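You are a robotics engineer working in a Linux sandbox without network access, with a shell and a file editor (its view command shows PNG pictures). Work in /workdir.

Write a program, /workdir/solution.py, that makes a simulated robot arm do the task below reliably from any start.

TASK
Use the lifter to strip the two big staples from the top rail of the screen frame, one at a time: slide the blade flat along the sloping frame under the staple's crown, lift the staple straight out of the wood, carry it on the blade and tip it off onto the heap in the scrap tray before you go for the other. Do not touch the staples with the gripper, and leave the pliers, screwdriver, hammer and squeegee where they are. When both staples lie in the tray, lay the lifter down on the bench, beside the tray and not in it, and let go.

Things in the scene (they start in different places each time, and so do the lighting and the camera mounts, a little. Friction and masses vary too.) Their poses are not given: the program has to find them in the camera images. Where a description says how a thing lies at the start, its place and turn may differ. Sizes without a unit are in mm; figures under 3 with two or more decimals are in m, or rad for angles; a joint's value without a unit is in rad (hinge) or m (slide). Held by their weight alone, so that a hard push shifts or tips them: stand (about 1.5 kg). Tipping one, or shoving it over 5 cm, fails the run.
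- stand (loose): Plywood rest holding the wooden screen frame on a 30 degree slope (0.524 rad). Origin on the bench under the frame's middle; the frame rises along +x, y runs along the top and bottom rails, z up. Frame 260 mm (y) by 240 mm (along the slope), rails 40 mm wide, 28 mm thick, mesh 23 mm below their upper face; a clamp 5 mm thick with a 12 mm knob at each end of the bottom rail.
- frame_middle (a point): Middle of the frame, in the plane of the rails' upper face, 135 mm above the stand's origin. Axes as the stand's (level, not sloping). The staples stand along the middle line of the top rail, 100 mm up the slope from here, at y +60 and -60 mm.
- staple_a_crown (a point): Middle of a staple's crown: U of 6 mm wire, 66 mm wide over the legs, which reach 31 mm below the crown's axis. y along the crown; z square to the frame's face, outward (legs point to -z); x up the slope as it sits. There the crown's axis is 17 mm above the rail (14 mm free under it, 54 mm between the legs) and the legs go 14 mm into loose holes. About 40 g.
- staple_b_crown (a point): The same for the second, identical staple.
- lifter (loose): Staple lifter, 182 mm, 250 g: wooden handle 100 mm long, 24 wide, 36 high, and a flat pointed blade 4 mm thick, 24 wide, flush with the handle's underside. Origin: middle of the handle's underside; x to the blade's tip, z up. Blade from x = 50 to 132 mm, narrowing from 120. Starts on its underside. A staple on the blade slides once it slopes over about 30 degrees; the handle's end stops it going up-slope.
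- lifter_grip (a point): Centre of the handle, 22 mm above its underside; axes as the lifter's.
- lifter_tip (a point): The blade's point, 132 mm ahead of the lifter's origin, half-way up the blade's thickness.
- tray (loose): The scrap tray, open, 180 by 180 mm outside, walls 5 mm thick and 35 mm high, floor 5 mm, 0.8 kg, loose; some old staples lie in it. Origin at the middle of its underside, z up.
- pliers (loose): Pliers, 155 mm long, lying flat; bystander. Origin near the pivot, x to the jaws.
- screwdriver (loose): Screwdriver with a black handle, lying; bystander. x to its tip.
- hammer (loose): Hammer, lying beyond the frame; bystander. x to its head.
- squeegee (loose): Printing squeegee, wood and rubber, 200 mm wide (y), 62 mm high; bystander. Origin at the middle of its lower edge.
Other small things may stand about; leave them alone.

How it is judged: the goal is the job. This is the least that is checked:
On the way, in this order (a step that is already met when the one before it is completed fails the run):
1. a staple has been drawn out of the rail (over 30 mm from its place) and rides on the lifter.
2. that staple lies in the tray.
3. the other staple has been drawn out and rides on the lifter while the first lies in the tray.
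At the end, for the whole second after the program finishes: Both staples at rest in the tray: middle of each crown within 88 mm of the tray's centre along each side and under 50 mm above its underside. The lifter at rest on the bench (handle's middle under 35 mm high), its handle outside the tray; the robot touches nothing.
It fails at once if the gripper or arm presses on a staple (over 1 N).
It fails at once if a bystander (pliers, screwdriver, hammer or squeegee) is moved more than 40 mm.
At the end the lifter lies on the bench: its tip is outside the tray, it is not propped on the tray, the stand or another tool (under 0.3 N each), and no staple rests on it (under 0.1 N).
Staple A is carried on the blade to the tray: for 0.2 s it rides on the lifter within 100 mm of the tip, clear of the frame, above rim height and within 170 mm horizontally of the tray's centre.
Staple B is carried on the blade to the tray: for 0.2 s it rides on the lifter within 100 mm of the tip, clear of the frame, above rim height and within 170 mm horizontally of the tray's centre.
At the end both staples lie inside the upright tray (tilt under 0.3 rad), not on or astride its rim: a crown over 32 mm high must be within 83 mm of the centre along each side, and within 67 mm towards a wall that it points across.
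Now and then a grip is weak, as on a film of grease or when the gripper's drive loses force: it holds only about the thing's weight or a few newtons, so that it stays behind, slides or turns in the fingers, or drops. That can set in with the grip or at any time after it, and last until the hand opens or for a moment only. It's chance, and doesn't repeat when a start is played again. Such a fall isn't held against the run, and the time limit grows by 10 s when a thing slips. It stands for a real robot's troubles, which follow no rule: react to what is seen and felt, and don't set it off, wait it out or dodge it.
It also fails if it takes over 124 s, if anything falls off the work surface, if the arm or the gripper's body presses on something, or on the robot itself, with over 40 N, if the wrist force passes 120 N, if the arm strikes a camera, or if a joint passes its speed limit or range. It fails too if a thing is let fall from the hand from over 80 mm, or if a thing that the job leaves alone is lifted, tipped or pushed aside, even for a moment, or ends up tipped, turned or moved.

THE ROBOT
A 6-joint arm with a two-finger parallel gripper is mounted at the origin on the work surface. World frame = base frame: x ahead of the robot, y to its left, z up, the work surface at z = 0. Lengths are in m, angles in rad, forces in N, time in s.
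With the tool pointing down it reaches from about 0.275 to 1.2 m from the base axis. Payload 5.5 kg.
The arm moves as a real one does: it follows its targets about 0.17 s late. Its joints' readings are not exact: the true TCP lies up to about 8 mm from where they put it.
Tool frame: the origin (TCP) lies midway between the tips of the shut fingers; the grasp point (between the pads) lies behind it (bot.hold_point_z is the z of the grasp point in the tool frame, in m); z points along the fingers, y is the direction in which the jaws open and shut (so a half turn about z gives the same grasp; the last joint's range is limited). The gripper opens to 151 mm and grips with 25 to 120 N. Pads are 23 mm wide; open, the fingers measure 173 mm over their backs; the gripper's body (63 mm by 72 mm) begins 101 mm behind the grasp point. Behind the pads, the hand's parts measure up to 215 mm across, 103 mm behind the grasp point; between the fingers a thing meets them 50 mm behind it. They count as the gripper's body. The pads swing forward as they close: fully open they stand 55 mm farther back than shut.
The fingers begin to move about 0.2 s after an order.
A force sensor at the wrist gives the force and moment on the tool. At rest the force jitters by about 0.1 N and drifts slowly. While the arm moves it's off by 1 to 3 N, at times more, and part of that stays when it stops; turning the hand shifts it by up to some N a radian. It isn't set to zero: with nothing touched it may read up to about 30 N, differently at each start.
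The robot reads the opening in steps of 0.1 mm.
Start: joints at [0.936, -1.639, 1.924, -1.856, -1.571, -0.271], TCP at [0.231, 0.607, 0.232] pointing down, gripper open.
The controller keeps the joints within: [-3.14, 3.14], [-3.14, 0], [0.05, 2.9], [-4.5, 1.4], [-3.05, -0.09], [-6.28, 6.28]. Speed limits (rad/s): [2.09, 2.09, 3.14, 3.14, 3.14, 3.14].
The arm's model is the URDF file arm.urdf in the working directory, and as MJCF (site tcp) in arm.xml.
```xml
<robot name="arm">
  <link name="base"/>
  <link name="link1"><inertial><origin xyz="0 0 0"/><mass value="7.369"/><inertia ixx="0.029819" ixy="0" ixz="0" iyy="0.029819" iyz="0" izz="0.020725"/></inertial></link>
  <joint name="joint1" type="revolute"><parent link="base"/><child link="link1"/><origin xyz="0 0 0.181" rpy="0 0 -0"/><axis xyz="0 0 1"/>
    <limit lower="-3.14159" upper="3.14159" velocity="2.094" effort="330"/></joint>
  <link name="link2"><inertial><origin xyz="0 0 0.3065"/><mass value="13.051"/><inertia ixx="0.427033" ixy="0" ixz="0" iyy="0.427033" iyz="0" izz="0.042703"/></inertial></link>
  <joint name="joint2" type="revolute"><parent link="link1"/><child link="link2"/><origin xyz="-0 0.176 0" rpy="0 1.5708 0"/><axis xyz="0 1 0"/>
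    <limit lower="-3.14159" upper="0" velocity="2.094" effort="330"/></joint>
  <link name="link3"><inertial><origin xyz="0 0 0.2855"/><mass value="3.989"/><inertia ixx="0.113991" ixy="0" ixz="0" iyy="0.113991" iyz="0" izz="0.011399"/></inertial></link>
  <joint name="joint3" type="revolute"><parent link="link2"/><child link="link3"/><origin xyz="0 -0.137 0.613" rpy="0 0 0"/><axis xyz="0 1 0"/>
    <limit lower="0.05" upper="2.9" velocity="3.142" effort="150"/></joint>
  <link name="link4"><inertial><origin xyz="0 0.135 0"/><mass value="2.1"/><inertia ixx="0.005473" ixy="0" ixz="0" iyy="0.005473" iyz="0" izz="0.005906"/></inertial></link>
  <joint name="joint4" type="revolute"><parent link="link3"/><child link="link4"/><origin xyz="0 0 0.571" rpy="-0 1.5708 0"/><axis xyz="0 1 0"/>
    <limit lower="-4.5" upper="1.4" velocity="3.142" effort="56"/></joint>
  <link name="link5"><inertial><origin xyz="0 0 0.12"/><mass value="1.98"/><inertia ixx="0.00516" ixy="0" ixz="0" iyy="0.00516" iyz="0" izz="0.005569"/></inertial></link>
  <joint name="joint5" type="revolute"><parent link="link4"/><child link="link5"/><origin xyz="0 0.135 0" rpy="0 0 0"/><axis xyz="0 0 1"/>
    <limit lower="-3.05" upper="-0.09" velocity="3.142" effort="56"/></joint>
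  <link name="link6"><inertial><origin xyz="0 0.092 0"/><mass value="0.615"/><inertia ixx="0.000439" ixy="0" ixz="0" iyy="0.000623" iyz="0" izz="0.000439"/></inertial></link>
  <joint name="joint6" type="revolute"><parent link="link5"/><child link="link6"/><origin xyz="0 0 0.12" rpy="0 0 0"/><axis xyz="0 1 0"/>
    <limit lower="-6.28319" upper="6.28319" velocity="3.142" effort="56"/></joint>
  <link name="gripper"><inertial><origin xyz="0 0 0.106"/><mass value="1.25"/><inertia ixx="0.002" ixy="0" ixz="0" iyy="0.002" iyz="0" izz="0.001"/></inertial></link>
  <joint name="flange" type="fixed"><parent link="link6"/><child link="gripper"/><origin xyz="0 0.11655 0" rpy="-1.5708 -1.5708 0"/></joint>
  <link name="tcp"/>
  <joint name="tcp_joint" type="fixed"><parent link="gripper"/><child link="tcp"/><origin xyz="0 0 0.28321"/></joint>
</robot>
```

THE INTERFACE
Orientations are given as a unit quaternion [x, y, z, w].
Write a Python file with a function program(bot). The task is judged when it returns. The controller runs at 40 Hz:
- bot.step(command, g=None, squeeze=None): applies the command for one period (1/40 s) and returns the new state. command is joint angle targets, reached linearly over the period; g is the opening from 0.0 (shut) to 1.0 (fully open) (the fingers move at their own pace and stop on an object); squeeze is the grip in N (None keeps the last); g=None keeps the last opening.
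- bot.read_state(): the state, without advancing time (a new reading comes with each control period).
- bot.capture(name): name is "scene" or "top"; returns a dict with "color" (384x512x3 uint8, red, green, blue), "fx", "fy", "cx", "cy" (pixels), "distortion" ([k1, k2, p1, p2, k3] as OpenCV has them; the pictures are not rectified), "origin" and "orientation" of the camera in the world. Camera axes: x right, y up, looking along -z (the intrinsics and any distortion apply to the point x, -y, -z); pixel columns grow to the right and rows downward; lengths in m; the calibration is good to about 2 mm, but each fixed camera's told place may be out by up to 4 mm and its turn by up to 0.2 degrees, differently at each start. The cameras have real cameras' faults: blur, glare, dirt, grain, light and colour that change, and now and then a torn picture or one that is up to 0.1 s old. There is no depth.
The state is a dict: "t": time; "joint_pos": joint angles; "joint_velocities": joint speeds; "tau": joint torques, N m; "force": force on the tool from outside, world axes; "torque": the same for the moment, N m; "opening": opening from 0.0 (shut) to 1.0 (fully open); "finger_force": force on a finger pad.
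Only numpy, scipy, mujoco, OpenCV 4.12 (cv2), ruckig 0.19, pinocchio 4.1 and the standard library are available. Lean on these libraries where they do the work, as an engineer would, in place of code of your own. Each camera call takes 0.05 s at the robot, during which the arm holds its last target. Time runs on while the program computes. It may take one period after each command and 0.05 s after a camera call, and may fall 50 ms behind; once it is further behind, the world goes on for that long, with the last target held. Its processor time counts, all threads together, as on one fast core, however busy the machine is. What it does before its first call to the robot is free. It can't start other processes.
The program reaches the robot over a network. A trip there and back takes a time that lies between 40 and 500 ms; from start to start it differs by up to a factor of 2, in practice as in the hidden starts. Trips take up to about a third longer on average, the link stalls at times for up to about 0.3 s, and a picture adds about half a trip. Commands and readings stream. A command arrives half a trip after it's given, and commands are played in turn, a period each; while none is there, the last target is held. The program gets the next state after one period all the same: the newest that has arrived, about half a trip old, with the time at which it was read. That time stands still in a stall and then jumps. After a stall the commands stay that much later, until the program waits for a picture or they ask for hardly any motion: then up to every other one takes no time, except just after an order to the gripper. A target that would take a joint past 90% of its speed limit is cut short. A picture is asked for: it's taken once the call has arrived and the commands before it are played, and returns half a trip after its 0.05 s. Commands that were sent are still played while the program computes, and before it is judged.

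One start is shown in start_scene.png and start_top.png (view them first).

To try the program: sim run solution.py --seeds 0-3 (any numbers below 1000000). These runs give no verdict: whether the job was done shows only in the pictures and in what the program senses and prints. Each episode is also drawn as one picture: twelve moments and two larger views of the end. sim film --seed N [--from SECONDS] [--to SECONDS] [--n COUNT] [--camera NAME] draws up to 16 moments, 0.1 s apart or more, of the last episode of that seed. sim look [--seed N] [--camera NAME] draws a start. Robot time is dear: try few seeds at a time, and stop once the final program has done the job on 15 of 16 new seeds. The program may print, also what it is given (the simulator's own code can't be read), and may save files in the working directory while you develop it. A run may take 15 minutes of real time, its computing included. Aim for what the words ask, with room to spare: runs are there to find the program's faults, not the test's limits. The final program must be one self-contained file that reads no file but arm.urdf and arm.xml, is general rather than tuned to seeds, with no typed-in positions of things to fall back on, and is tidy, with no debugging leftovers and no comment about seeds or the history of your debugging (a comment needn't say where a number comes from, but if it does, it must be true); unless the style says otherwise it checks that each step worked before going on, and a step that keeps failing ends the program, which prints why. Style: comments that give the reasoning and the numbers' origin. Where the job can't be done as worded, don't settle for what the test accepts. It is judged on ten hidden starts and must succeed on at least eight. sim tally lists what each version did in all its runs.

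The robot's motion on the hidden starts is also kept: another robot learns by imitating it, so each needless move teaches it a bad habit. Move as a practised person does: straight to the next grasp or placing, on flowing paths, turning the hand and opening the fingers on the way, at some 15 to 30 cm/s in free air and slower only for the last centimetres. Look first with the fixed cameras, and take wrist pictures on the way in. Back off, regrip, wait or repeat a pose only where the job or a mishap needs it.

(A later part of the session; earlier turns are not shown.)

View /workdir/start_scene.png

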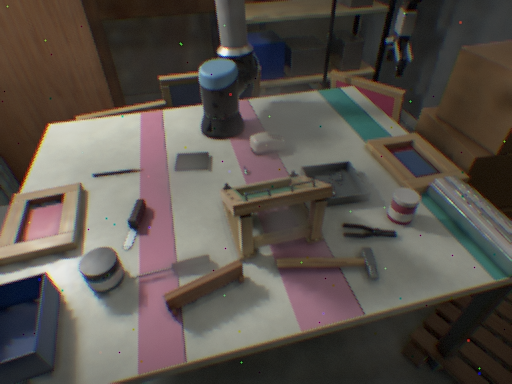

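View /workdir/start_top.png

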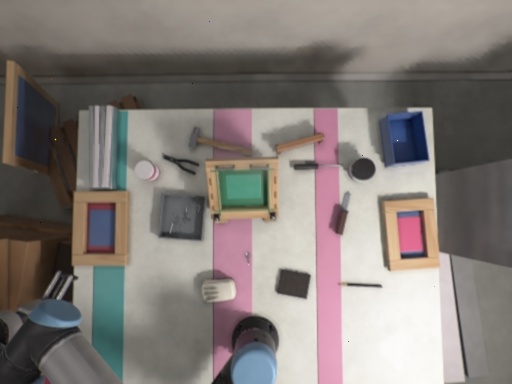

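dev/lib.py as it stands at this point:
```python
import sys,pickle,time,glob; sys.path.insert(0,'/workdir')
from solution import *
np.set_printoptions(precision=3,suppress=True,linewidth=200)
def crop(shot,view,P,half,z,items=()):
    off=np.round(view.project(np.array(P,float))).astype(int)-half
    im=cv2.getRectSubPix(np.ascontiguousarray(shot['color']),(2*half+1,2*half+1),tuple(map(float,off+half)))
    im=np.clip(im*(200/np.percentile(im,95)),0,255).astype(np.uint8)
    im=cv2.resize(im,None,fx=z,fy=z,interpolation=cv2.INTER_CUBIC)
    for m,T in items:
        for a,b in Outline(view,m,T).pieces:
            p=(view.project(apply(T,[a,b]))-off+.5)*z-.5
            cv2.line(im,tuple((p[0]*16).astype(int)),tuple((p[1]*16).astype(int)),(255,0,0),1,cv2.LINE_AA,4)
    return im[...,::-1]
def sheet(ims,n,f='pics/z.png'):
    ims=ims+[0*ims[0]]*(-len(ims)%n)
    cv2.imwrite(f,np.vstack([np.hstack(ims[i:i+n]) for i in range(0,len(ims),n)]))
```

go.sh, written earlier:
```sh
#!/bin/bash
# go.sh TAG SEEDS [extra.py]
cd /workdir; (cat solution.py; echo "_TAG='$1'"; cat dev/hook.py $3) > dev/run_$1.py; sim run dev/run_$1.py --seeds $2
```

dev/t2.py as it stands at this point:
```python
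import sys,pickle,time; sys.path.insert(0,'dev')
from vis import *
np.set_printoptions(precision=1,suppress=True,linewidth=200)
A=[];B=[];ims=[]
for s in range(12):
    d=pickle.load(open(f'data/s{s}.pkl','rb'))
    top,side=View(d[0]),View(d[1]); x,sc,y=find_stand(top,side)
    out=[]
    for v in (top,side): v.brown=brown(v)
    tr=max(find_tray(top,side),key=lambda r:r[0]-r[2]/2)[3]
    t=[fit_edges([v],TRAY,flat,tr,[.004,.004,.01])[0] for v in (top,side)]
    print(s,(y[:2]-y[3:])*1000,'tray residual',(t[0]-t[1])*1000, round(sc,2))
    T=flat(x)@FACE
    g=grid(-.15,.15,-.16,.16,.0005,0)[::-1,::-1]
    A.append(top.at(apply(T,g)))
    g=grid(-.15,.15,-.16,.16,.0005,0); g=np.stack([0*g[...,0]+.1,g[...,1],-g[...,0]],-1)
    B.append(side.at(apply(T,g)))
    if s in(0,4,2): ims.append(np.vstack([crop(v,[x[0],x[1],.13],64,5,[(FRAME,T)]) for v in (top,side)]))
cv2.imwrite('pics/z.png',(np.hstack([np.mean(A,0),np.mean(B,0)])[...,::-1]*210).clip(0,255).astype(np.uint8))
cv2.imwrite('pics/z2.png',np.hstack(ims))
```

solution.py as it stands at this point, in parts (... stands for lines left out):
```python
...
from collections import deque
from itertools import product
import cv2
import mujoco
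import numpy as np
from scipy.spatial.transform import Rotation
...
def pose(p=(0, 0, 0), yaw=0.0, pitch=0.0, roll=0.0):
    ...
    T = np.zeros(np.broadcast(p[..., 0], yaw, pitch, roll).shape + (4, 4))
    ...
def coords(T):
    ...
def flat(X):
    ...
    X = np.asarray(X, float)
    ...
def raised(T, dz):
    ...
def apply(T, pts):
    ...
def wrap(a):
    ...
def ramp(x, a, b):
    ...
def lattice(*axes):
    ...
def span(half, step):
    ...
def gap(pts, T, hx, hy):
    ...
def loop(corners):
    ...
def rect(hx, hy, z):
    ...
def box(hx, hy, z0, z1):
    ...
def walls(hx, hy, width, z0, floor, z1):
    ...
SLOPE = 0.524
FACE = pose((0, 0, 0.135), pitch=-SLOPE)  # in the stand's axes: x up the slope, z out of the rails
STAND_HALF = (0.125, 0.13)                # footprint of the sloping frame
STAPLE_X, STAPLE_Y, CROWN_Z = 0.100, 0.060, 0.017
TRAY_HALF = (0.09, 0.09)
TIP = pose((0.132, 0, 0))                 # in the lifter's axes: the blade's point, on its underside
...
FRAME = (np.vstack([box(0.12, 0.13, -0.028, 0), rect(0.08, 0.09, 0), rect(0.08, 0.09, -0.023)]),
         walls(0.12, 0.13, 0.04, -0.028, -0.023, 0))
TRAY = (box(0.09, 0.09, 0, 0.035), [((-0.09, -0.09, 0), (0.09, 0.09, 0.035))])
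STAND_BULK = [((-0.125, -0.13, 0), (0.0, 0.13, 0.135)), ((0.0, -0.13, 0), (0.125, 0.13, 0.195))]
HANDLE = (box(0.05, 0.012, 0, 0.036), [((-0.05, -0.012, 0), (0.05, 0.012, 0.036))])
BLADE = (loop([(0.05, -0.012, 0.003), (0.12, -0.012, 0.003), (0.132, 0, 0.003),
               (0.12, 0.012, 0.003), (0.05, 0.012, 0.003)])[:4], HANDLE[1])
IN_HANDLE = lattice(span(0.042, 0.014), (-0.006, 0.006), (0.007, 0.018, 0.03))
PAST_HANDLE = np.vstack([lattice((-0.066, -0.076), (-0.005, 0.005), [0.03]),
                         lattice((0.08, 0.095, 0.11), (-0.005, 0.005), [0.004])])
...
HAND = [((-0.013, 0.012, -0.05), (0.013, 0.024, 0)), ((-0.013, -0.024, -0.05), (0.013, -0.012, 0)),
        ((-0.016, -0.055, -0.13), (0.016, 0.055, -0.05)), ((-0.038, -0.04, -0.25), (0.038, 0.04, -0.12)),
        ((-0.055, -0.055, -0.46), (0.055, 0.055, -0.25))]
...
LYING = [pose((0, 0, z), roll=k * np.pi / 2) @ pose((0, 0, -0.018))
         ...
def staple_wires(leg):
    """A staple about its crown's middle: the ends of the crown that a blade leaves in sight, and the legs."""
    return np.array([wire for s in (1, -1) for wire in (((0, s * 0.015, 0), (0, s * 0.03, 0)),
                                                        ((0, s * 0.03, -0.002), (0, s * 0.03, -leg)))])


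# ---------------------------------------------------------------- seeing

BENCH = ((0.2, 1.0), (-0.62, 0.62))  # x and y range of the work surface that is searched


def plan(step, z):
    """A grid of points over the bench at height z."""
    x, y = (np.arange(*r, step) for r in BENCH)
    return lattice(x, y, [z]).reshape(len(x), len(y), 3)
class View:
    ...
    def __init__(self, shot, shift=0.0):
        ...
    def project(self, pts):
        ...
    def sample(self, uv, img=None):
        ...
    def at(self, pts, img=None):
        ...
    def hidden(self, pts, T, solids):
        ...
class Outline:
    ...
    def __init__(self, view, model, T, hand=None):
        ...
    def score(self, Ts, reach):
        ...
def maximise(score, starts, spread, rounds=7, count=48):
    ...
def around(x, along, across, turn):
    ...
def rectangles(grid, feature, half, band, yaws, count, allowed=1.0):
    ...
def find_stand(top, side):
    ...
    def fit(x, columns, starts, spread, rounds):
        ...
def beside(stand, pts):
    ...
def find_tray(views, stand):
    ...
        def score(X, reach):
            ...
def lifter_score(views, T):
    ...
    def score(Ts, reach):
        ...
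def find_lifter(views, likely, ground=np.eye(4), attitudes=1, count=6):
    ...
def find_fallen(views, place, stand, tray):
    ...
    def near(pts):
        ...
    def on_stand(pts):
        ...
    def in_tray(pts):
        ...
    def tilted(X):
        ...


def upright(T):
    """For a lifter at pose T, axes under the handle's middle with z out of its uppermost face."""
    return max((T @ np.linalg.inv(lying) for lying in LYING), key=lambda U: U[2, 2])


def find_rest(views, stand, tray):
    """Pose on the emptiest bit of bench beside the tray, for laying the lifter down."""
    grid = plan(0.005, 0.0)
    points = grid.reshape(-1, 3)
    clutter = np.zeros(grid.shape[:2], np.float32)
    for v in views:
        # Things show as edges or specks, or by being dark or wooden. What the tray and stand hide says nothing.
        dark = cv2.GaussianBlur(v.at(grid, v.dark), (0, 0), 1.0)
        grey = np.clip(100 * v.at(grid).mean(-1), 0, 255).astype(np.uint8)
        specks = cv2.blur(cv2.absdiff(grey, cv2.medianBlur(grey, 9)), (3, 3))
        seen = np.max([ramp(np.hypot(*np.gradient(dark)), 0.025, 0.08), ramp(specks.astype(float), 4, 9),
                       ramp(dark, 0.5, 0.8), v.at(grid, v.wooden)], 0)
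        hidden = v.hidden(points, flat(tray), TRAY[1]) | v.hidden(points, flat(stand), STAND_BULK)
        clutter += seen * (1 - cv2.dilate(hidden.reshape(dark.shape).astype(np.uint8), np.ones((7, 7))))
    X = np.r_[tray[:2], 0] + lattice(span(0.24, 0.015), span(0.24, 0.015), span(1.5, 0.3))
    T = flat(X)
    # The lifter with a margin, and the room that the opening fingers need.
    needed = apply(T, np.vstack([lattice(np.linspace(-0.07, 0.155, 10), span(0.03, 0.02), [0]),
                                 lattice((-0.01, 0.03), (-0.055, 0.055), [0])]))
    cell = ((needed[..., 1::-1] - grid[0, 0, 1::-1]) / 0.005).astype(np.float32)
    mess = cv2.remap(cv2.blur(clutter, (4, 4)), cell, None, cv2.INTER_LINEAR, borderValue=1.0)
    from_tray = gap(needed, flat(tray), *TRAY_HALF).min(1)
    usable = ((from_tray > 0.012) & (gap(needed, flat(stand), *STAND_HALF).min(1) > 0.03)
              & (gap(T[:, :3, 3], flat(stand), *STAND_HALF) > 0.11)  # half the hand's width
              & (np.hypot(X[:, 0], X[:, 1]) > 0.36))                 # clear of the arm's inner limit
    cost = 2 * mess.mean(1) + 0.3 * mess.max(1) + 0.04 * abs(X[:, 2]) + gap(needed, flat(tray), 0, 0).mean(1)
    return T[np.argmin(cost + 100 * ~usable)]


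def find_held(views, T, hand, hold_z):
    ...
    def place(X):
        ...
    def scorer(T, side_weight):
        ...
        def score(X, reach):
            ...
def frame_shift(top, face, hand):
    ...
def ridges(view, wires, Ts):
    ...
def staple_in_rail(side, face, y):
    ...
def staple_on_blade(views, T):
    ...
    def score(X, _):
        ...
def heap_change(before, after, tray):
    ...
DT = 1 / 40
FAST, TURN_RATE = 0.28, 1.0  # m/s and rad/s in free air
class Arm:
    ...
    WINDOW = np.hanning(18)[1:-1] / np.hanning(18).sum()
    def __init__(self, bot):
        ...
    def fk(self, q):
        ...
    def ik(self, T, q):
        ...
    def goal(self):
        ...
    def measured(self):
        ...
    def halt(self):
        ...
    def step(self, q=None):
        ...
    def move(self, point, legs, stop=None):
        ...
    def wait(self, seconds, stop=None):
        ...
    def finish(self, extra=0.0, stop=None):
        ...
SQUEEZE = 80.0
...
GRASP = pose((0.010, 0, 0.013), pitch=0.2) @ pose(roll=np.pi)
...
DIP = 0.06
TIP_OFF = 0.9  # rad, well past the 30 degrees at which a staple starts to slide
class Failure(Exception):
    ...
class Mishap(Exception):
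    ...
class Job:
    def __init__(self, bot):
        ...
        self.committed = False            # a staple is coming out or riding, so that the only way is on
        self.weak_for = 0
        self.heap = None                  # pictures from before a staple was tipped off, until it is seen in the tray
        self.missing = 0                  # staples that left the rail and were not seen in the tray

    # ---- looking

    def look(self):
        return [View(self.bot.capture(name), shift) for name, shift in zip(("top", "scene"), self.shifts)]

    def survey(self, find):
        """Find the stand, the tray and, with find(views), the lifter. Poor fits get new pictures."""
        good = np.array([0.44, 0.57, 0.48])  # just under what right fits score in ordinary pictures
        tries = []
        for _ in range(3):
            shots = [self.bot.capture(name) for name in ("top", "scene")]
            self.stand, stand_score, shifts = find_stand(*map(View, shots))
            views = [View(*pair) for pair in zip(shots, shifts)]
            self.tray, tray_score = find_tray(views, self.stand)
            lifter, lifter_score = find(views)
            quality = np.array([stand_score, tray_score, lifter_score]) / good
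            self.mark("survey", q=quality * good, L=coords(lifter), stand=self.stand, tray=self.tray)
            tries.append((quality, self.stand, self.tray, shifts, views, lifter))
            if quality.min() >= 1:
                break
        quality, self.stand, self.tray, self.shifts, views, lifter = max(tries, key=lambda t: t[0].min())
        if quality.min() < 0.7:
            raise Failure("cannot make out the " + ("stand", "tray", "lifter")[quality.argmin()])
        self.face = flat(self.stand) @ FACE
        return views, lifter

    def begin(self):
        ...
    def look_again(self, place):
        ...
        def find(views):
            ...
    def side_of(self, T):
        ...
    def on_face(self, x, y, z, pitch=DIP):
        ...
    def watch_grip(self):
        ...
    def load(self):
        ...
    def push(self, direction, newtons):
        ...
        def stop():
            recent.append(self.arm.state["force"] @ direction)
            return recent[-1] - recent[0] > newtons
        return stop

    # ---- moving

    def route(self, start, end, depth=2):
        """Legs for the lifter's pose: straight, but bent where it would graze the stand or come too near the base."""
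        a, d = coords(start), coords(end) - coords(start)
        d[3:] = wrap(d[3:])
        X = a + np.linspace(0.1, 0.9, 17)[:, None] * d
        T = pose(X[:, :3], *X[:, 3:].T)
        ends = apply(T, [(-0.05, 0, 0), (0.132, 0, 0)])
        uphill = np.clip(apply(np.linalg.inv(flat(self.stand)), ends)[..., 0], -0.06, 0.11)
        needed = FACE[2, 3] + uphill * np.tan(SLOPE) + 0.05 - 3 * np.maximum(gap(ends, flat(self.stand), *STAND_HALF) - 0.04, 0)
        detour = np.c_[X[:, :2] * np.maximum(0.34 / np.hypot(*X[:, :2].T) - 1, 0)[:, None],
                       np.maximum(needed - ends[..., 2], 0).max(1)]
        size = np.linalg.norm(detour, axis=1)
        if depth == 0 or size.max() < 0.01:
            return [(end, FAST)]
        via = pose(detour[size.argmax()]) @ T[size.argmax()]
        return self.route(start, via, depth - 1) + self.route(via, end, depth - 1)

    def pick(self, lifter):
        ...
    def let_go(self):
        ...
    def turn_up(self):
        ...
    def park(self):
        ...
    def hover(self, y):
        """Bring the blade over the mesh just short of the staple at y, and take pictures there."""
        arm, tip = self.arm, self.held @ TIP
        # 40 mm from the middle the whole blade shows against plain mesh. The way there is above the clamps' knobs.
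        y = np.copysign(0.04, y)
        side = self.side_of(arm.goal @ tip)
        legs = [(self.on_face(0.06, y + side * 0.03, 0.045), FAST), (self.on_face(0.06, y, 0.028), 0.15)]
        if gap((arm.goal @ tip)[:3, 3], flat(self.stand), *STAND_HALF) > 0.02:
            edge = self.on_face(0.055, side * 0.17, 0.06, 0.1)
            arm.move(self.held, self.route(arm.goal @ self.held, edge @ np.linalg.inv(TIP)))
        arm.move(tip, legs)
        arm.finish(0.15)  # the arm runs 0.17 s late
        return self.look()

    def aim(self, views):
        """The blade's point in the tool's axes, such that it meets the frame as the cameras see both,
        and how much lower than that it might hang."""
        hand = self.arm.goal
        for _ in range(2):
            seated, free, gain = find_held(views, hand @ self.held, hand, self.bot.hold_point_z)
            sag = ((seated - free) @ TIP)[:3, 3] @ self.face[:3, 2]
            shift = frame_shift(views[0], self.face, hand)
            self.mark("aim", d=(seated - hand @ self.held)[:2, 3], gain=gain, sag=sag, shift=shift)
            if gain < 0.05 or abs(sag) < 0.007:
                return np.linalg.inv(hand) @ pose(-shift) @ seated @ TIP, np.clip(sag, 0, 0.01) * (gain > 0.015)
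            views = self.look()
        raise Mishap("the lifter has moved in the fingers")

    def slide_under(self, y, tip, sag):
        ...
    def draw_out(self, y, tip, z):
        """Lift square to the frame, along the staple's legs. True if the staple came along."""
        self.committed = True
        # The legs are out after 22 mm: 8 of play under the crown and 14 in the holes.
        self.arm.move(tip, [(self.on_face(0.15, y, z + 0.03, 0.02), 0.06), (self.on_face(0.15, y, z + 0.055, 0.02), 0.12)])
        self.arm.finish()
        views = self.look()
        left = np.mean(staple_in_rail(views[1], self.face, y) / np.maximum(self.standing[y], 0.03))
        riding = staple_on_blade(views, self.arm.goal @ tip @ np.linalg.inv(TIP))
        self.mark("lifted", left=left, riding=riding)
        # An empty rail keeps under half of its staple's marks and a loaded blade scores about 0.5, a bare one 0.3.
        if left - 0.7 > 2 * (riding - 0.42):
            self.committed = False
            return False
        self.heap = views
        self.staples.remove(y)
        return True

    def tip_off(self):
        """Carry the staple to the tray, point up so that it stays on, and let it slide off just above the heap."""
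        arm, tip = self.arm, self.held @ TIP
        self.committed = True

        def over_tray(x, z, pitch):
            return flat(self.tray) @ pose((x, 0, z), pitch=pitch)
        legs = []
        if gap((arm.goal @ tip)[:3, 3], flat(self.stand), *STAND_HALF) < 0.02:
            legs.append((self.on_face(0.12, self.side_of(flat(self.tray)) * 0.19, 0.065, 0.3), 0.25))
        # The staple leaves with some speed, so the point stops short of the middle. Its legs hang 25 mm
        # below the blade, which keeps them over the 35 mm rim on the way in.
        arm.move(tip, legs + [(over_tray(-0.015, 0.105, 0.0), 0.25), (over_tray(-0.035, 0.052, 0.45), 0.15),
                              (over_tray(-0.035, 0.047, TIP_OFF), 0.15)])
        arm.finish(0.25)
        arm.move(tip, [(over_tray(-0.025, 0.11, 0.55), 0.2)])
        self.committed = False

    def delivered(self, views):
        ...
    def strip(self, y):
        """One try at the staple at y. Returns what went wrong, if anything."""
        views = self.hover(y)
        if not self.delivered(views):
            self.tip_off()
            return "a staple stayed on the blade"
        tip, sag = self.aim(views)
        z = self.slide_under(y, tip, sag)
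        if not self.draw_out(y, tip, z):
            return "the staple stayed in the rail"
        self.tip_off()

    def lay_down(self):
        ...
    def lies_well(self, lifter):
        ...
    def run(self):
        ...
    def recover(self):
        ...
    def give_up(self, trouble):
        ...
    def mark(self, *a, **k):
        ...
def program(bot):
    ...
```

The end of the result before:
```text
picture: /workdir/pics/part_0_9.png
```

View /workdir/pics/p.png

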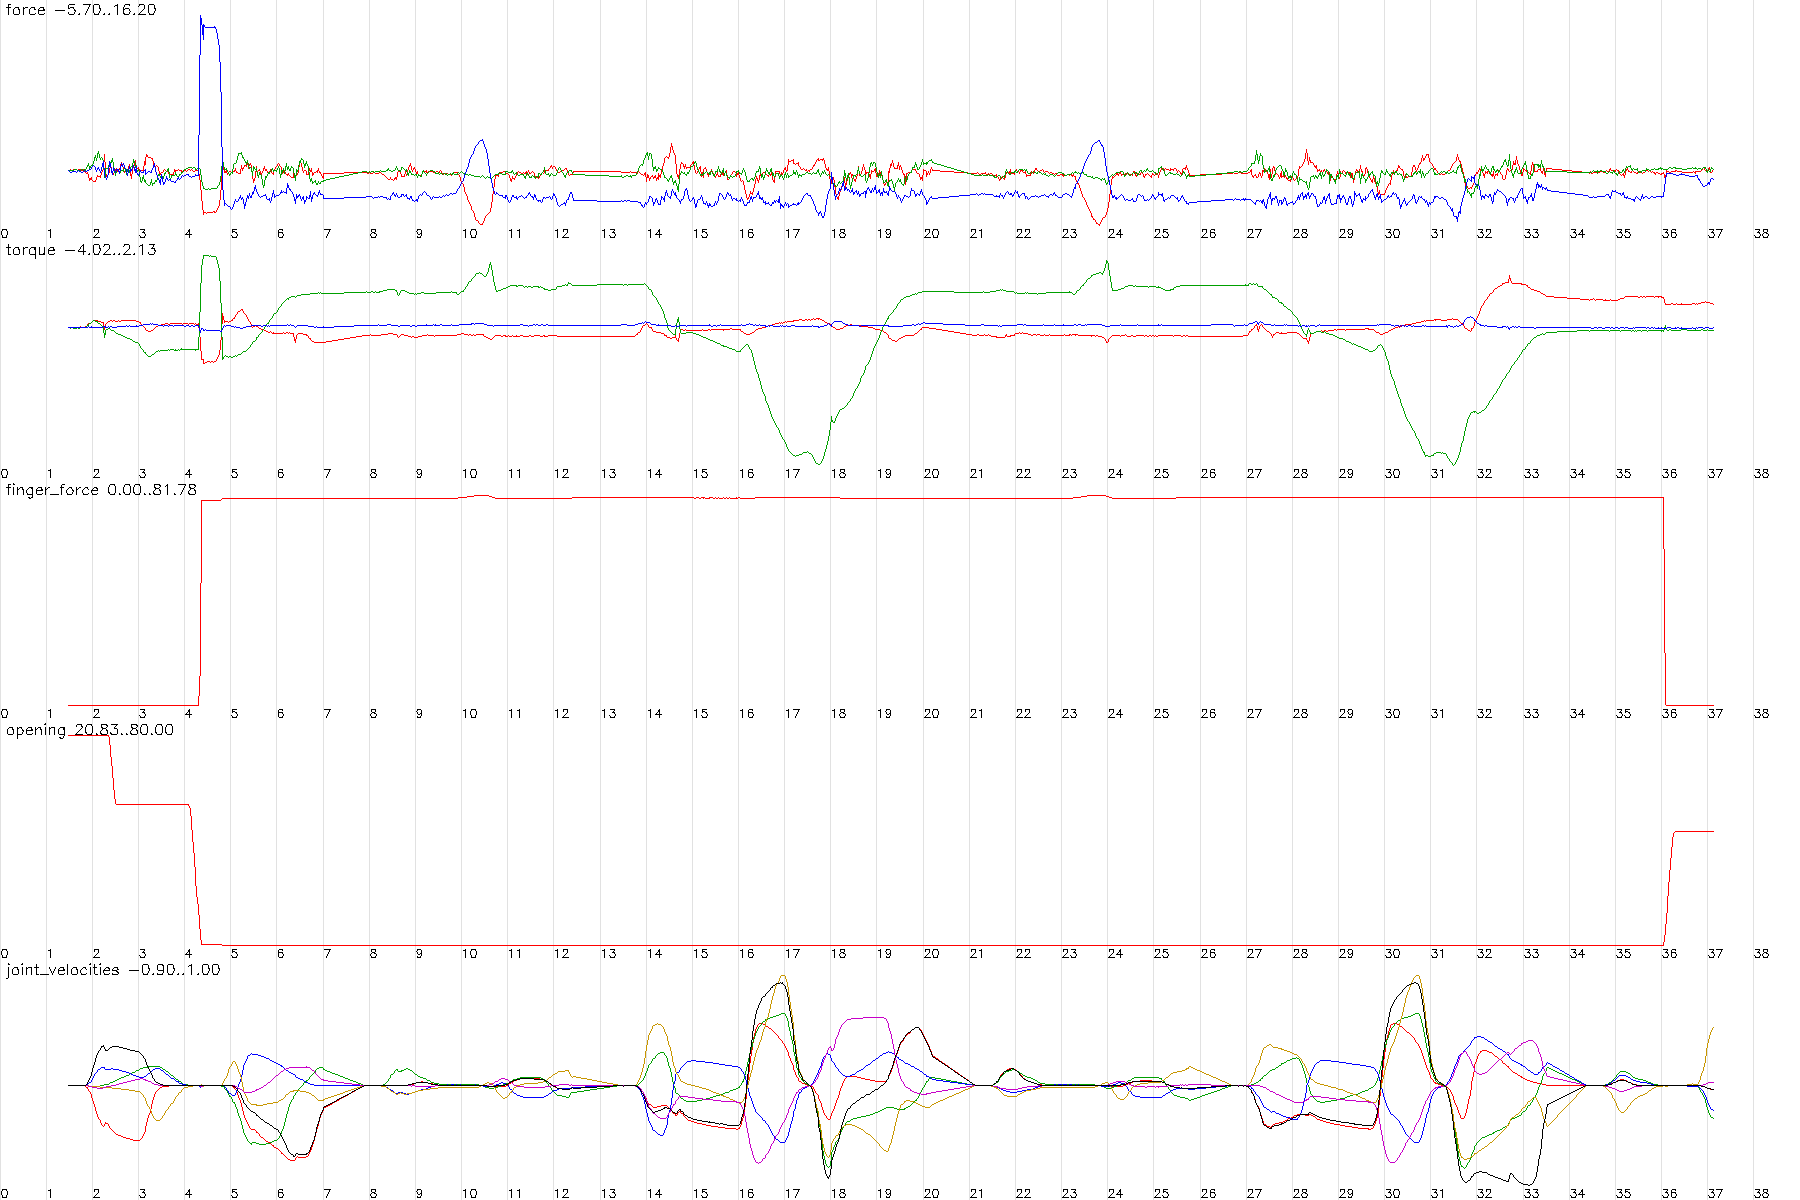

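```bash
cd /workdir; python - <<'E'
s=open('solution.py').read()
def rep(a,b):
    global s
    assert s.count(a)==1,(a,s.count(a))
    s=s.replace(a,b)
a=s.index('def find_rest(');b=s.index('    X = np.r_[tray[:2], 0]')
s=s[:a]+'''def clutter_map(views, stand, tray):
    """From 0 to about 2 over plan(0.005, 0): how much each spot looks like something other than bare bench."""
    grid = plan(0.005, 0.0)
    points = grid.reshape(-1, 3)
    clutter = np.zeros(grid.shape[:2], np.float32)
    for v in views:
        # Things show as edges, as specks, or by being dark or wooden. The stripes run the length of the bench,
        # so they drop out with each column's median. What the tray and stand hide says nothing.
        colour = cv2.GaussianBlur(np.log(v.at(grid) + 0.03), (0, 0), 0.8)
        plain = colour - np.median(colour, 0)
        edges = np.hypot(*np.gradient(cv2.GaussianBlur(plain[..., 0], (0, 0), 0.8)))
        grey = np.clip(128 + 100 * plain.mean(-1), 0, 255).astype(np.uint8)
        specks = cv2.absdiff(grey, cv2.medianBlur(grey, 11)).astype(np.float32)
        grain = np.median(specks)
        seen = np.max([ramp(edges, 0.025, 0.08), ramp(specks - 3 * grain, 3, 7),
                       ramp(-colour[..., 0], 0.5, 0.8), v.at(grid, v.wooden)], 0)
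        hidden = v.hidden(points, flat(tray), TRAY[1]) | v.hidden(points, flat(stand), STAND_BULK)
        clutter += seen * (1 - cv2.dilate(hidden.reshape(grey.shape).astype(np.uint8), np.ones((7, 7))))
    return clutter


def find_rest(views, stand, tray):
    """Pose on the emptiest bit of bench beside the tray, for laying the lifter down."""
'''+s[b:]
rep('''    cell = ((needed[..., 1::-1] - grid[0, 0, 1::-1]) / 0.005).astype(np.float32)
    mess = cv2.remap(cv2.blur(clutter, (4, 4)), cell,''','''    cell = ((needed[..., 1::-1] - (BENCH[1][0], BENCH[0][0])) / 0.005).astype(np.float32)
    clutter = cv2.dilate(cv2.blur(clutter_map(views, stand, tray), (2, 2)), np.ones((4, 4)))
    mess = cv2.remap(clutter, cell,''')
rep("cost = 2 * mess.mean(1) + 0.3 * mess.max(1) + 0.04 * abs(X[:, 2]) + gap(needed, flat(tray), 0, 0).mean(1)",
    "cost = mess.mean(1) + 0.2 * mess.max(1) + 0.03 * abs(X[:, 2]) + 1.5 * gap(needed, flat(tray), 0, 0).mean(1)")
# routes
rep('''    def route(self, start, end, depth=2):
        """Legs for the lifter's pose: straight, but bent where it would graze the stand or come too near the base."""''',
'''    def route(self, start, end, clearance=0.05, depth=2):
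        """Legs for the lifter's pose: straight, but bent where it would graze the stand or come too near the base."""''')
rep('''        needed = FACE[2, 3] + uphill * np.tan(SLOPE) + 0.05 - 3 * np.maximum(gap(ends, flat(self.stand), *STAND_HALF) - 0.04, 0)
''','''        aside = np.maximum(gap(ends, flat(self.stand), *STAND_HALF) - clearance, 0)
        needed = FACE[2, 3] + uphill * np.tan(SLOPE) + clearance - 3 * aside
''')
rep("        uphill = np.clip(","        # The lower bound keeps the way above the clamps' knobs on the bottom rail.\n        uphill = np.clip(")
rep("self.route(start, via, depth - 1) + self.route(via, end, depth - 1)","self.route(start, via, clearance, depth - 1) + self.route(via, end, clearance, depth - 1)")
a=s.index("        arm, tip = self.arm, self.held @ TIP\n        # 40 mm");b=s.index("        arm.finish(0.15)  # the arm")
s=s[:a]+'''        arm, back = self.arm, np.linalg.inv(TIP)
        here = arm.goal @ self.held
        y = np.copysign(0.04, y)  # here the whole blade shows against plain mesh
        arm.move(self.held, self.route(here, self.on_face(0.055, y + 0.025 * self.side_of(here), 0.045) @ back)
                 + [(self.on_face(0.06, y, 0.028) @ back, 0.15)])
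'''+s[b:]
a=s.index("        legs = []\n        if gap((arm.goal @ tip)");b=s.index("        arm.finish(0.25)")
s=s[:a]+'''        # The staple's legs hang 25 mm below the blade and must clear the frame and the 35 mm rim.
        arm.move(self.held, self.route(arm.goal @ self.held, over_tray(-0.025, 0.105, -0.05) @ np.linalg.inv(TIP), 0.07))
        # It leaves the blade with some speed, so the point stops short of the tray's middle.
        arm.move(tip, [(over_tray(-0.035, 0.052, 0.45), 0.15), (over_tray(-0.035, 0.047, TIP_OFF), 0.15)])
'''+s[b:]
# lazy pictures
rep('''    def look(self):
        return [View(self.bot.capture(name), shift) for name, shift in zip(("top", "scene"), self.shifts)]
''','''    def view(self, name):
        return View(self.bot.capture(name), self.shifts[CAMERAS.index(name)])

    def look(self):
        return [self.view(name) for name in CAMERAS]
''')
rep('''for name in ("top", "scene")]''','for name in CAMERAS]')
rep("BENCH = (",'CAMERAS = ("top", "scene")\nBENCH = (')
a=s.index("        views = self.look()\n        left = ");b=s.index("    def tip_off(")
s=s[:a]+'''        side = self.view("scene")
        left = np.mean(staple_in_rail(side, self.face, y) / np.maximum(self.standing[y], 0.03))
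        self.mark("lifted", left=left)
        # An empty rail keeps up to about half of its staple's marks. In doubt the blade has a say:
        # loaded it scores about 0.5, bare about 0.3.
        if left > 0.5:
            riding = staple_on_blade([self.view("top"), side], self.arm.goal @ tip @ np.linalg.inv(TIP))
            self.mark("riding", riding=riding)
            self.committed = left - 0.7 < 2 * (riding - 0.4)
        return self.committed

'''+s[b:]
rep('''            return "the staple stayed in the rail"
''','''            return "the staple stayed in the rail"
        self.staples.remove(y)
        self.heap = views
''')
open('solution.py','w').write(s)
E
cat > dev/t2.py <<'E'
from lib import *
ims=[]
for s in range(12):
    d=pickle.load(open(f'data/s{s}.pkl','rb'))
    x,sc,sh=find_stand(View(d[0]),View(d[1])); V=[View(d[i],sh[i]) for i in (0,1)]
    tr,ts=find_tray(V,x); R=find_rest(V,x,tr); c=clutter_map(V,x,tr)
    im=(V[0].at(plan(.005,0))*150).clip(0,255); im[...,0]=np.maximum(im[...,0],0)+c*100; im[...,1:]*=(1-c[...,None]/2.5)
    im=cv2.resize(im.clip(0,255).astype(np.uint8),None,fx=2,fy=2)
    p=(apply(R,[(-.05,0,0),(.132,0,0)])[:,1::-1]-(-.62,.2))/.0025
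    cv2.line(im,p[0].astype(int).tolist(),p[1].astype(int).tolist(),(0,0,255),9)
    ims.append(im[::-1,::-1,::-1])
sheet(ims,4)
E
python dev/t2.py
```

View /workdir/pics/z.png

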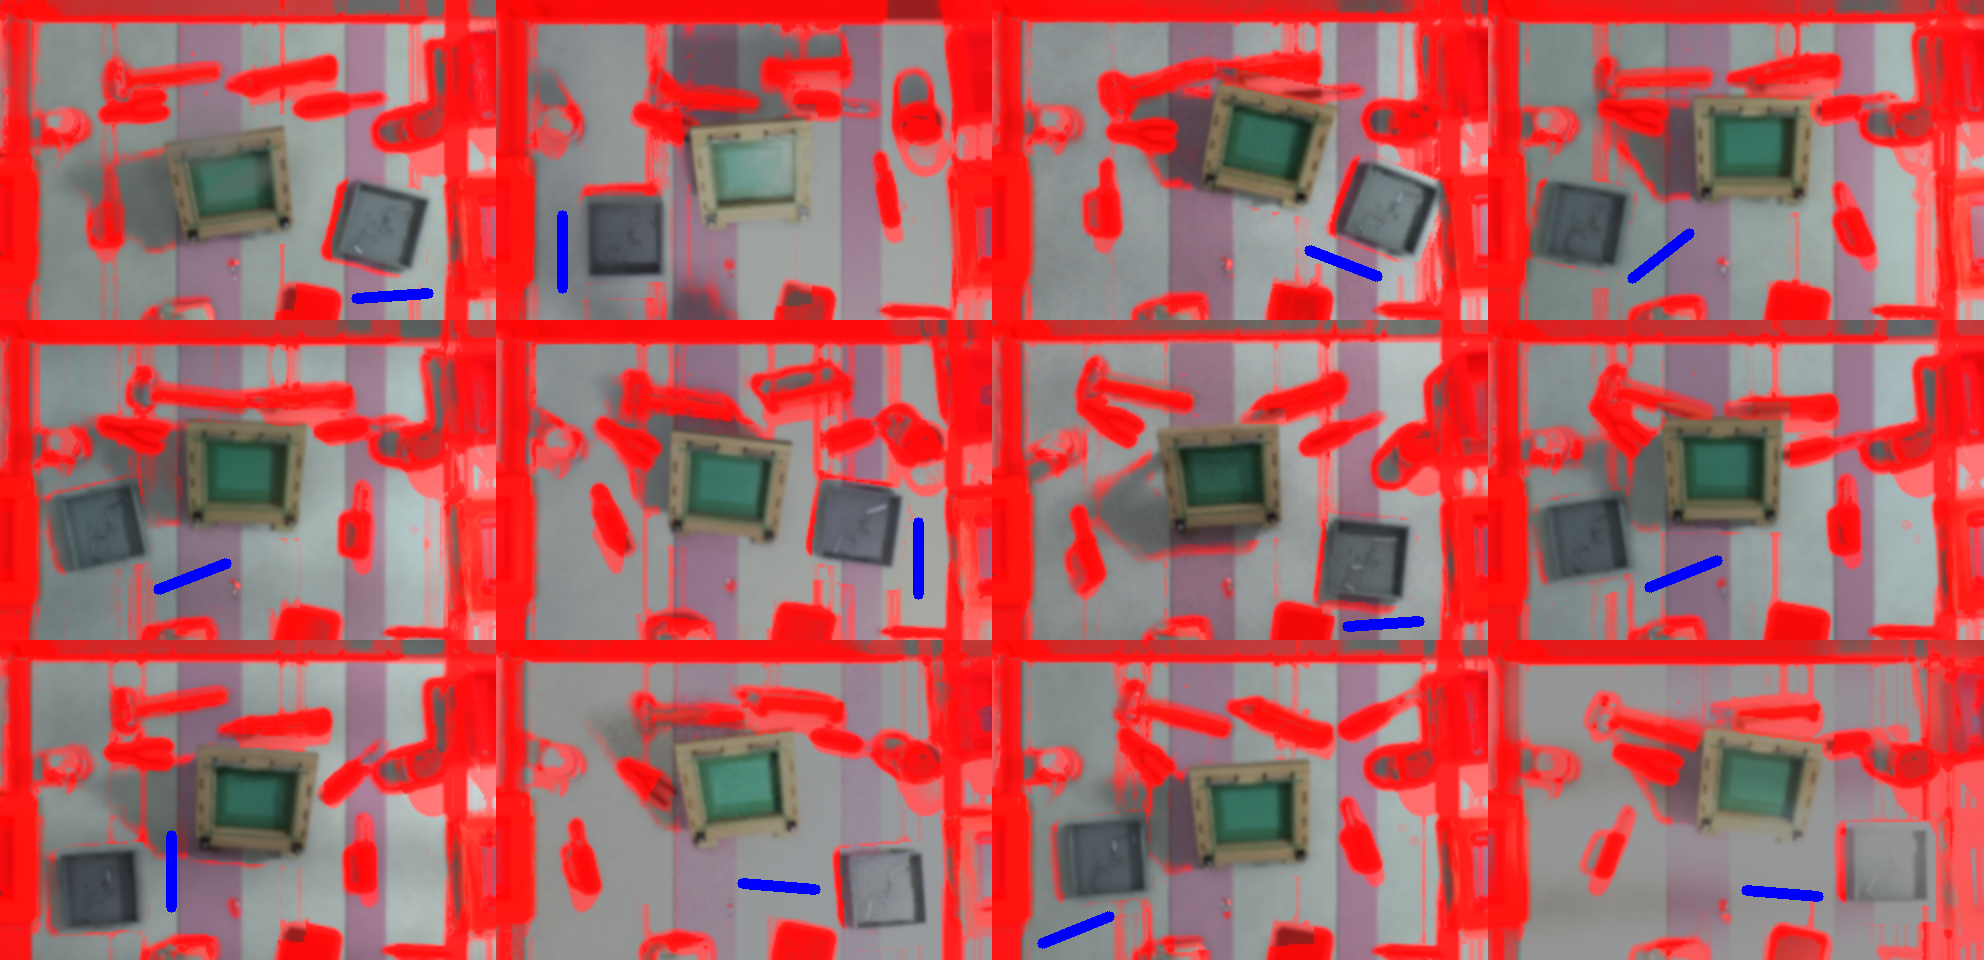

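```bash
cd /workdir; sed -i 's/BENCH = ((0.2, 1.0)/BENCH = ((0.15, 0.95)/; s/mess.mean(1) + 0.2 \* mess.max(1)/mess.mean(1) + 0.3 * mess.max(1)/' solution.py; python dev/t2.py; dev/go.sh c 12-19 | grep -v drawn
```

View /workdir/pics/z.png

```text
seed 12: ran (40.56 s, 0.85 s of it while the program computed)
  peaks (forces smoothed over 0.04 s; joint_speed as a share of its limit): {'wrist_N': 20.34, 'joint_speed': 0.47}
  printed:
    0.0 survey q=[0.5552 0.6047 0.6238] L=[ 0.4699 -0.3061  0.      0.1491  0.      0.    ] stand=[ 0.5491 -0.0125 -0.2512] tray=[0.4166 0.3544 0.3778]
    10.2 aim d=[-0.0027 -0.0012] gain=0.0015 sag=-0.0017 shift=[0. 0. 0.]
    13.4 touch h=0.0012
    15.9 lifted left=0.1539
    22.1 heap change=0.06719999760389328
    22.1 aim d=[-0.002   0.0013] gain=-0.0046 sag=-0.0023 shift=[0. 0. 0.]
    25.6 touch h=-0.0002
    28.1 lifted left=0.2191
    34.7 heap change=0.09380000084638596
    Both staples are in the tray and the lifter lies beside it.
    peaks [(7.4, 35)]
    /workdir/data/c_509514.pkl
seed 13: ran (35.02 s, 0.84 s of it while the program computed)
  peaks (forces smoothed over 0.04 s; joint_speed as a share of its limit): {'wrist_N': 21.57, 'joint_speed': 0.38}
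  printed:
    0.0 survey q=[0.5264 0.6713 0.657 ] L=[0.4525 0.2898 0.     0.0055 0.     0.    ] stand=[ 0.6232 -0.0195 -0.1281] tray=[ 0.4294 -0.286  -0.1006]
    7.1 aim d=[-0.0029  0.0028] gain=-0.0004 sag=-0.0008 shift=[0. 0. 0.]
    10.0 touch h=0.0007
    12.5 lifted left=0.3401
    18.5 heap change=0.07769999653100967
    18.5 aim d=[-0.0022 -0.0003] gain=0.0093 sag=-0.0029 shift=[0. 0. 0.]
    21.8 touch h=-0.0015
    24.2 lifted left=0.4609
    29.9 heap change=0.09950000047683716
    Both staples are in the tray and the lifter lies beside it.
    peaks [(4.7, 38)]
    /workdir/data/c_523189.pkl
seed 14: ran (39.7 s, 0.8 s of it while the program computed)
  peaks (forces smoothed over 0.04 s; joint_speed as a share of its limit): {'wrist_N': 19.41, 'joint_speed': 0.4}
  printed:
    0.0 survey q=[0.5192 0.6442 0.5818] L=[ 0.4434 -0.3733  0.      0.0966  0.      0.    ] stand=[ 0.5792 -0.0105  0.1158] tray=[ 0.4849  0.3225 -0.0128]
    9.8 aim d=[-0.0079  0.    ] gain=0.0005 sag=-0.0019 shift=[0. 0. 0.]
    12.9 touch h=0.0019
    15.4 lifted left=0.0367
    21.5 heap change=0.06769999861717224
    21.5 aim d=[-0.0042  0.0033] gain=-0.0117 sag=-0.0042 shift=[0. 0. 0.]
    25.2 touch h=-0.0015
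    27.7 lifted left=0.3118
    34.1 heap change=0.07180000096559525
    Both staples are in the tray and the lifter lies beside it.
    peaks [(7.2, 33)]
    /workdir/data/c_520321.pkl
seed 15: ran (37.41 s, 0.83 s of it while the program computed)
  peaks (forces smoothed over 0.04 s; joint_speed as a share of its limit): {'wrist_N': 20.85, 'joint_speed': 0.46}
  printed:
    0.0 survey q=[0.5195 0.6511 0.6481] L=[ 0.4598 -0.3296  0.     -0.1604  0.      0.    ] stand=[0.5746 0.061  0.1349] tray=[ 0.4939  0.3477 -0.1375]
    9.5 aim d=[-0.0031 -0.0014] gain=0.0106 sag=-0.0027 shift=[0. 0. 0.]
    12.7 touch h=-0.0
    15.2 lifted left=0.0993
    21.0 heap change=0.043800000101327896
    21.0 aim d=[-0.0039  0.0016] gain=0.0081 sag=-0.0017 shift=[0. 0. 0.]
    24.1 touch h=-0.0004
    26.6 lifted left=0.3437
    32.3 heap change=0.10639999806880951
    Both staples are in the tray and the lifter lies beside it.
    peaks [(6.8, 18)]
    /workdir/data/c_495193.pkl
seed 16: stopped at 7.39 s: the force at the wrist passed 120 N (7.39 s, 0.79 s of it while the program computed)
  peaks (forces smoothed over 0.04 s; joint_speed as a share of its limit): {'wrist_N': 126.17, 'joint_speed': 0.22}
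  printed:
    0.0 survey q=[0.5394 0.5885 0.6506] L=[0.4616 0.2954 0.     0.5985 0.     0.    ] stand=[ 0.5849  0.0084 -0.0249] tray=[ 0.4042 -0.3652 -0.3276]
    5.2 s: the grip went weak
    peaks [(4.9, 37)]
    /workdir/data/c_501249.pkl
seed 17: ran (40.16 s, 2.18 s of it while the program computed)
  peaks (forces smoothed over 0.04 s; joint_speed as a share of its limit): {'wrist_N': 20.69, 'joint_speed': 0.39}
  printed:
    0.0 survey q=[0.467  0.5447 0.5986] L=[ 0.4977 -0.3892  0.      0.4758  0.      0.    ] stand=[0.5844 0.0212 0.1951] tray=[ 0.4973  0.3125 -0.2367]
    0.0 survey q=[0.4657 0.5404 0.5914] L=[ 0.4976 -0.3892  0.      0.4752  0.      0.    ] stand=[0.5846 0.0213 0.1938] tray=[ 0.4973  0.3122 -0.2385]
    0.0 survey q=[0.4652 0.5399 0.5907] L=[ 0.4978 -0.3891  0.      0.4738  0.      0.    ] stand=[0.5847 0.0213 0.1939] tray=[ 0.4976  0.3124 -0.2347]
    12.4 aim d=[-0.0058  0.0007] gain=0.0002 sag=0.0003 shift=[0. 0. 0.]
    15.0 touch h=0.0012
    17.5 lifted left=0.0657
    23.4 heap change=0.03779999911785126
    23.4 aim d=[-0.0046  0.0033] gain=0.0194 sag=0.0014 shift=[0. 0. 0.]
    26.4 touch h=-0.0
    28.9 lifted left=0.2797
    35.2 heap change=0.05220000073313713
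    Both staples are in the tray and the lifter lies beside it.
    peaks [(9.7, 17)]
    /workdir/data/c_528035.pkl
seed 18: ran (38.86 s, 0.78 s of it while the program computed)
  peaks (forces smoothed over 0.04 s; joint_speed as a share of its limit): {'wrist_N': 19.77, 'joint_speed': 0.45}
  printed:
    0.0 survey q=[0.5392 0.6302 0.5587] L=[ 0.4808 -0.3255  0.     -0.4702  0.      0.    ] stand=[ 0.6089  0.0327 -0.0879] tray=[0.4755 0.3785 0.1094]
    9.7 aim d=[-0.0028  0.0003] gain=0.0069 sag=-0.0018 shift=[0. 0. 0.]
    12.8 touch h=0.0008
    15.3 lifted left=0.1321
    21.5 heap change=0.08959999680519104
    21.5 aim d=[-0.0022  0.0019] gain=0.001 sag=-0.0015 shift=[0. 0. 0.]
    24.6 touch h=0.0003
    27.1 lifted left=-0.0116
    33.2 heap change=0.10300000011920929
    Both staples are in the tray and the lifter lies beside it.
    peaks [(7.1, 38)]
    /workdir/data/c_508973.pkl
seed 19: ran (38.03 s, 0.83 s of it while the program computed)
  peaks (forces smoothed over 0.04 s; joint_speed as a share of its limit): {'wrist_N': 19.31, 'joint_speed': 0.49}
  printed:
    0.0 survey q=[0.5045 0.7009 0.6262] L=[ 0.4454  0.3419  0.     -0.1957  0.      0.    ] stand=[ 0.5838 -0.0675 -0.1021] tray=[ 0.4213 -0.3586 -0.1867]
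    7.8 aim d=[-0.      0.0039] gain=-0.0011 sag=-0.0012 shift=[0. 0. 0.]
    11.2 touch h=-0.0011
    13.6 lifted left=0.1411
    19.8 heap change=0.04450000077486038
    19.8 aim d=[-0.0002  0.0023] gain=0.0006 sag=-0.0012 shift=[0. 0. 0.]
    23.3 touch h=-0.0014
    25.8 lifted left=0.0725
    32.5 heap change=0.08619999885559082
    Both staples are in the tray and the lifter lies beside it.
    peaks [(5.1, 34)]
    /workdir/data/c_521450.pkl
8 run
```

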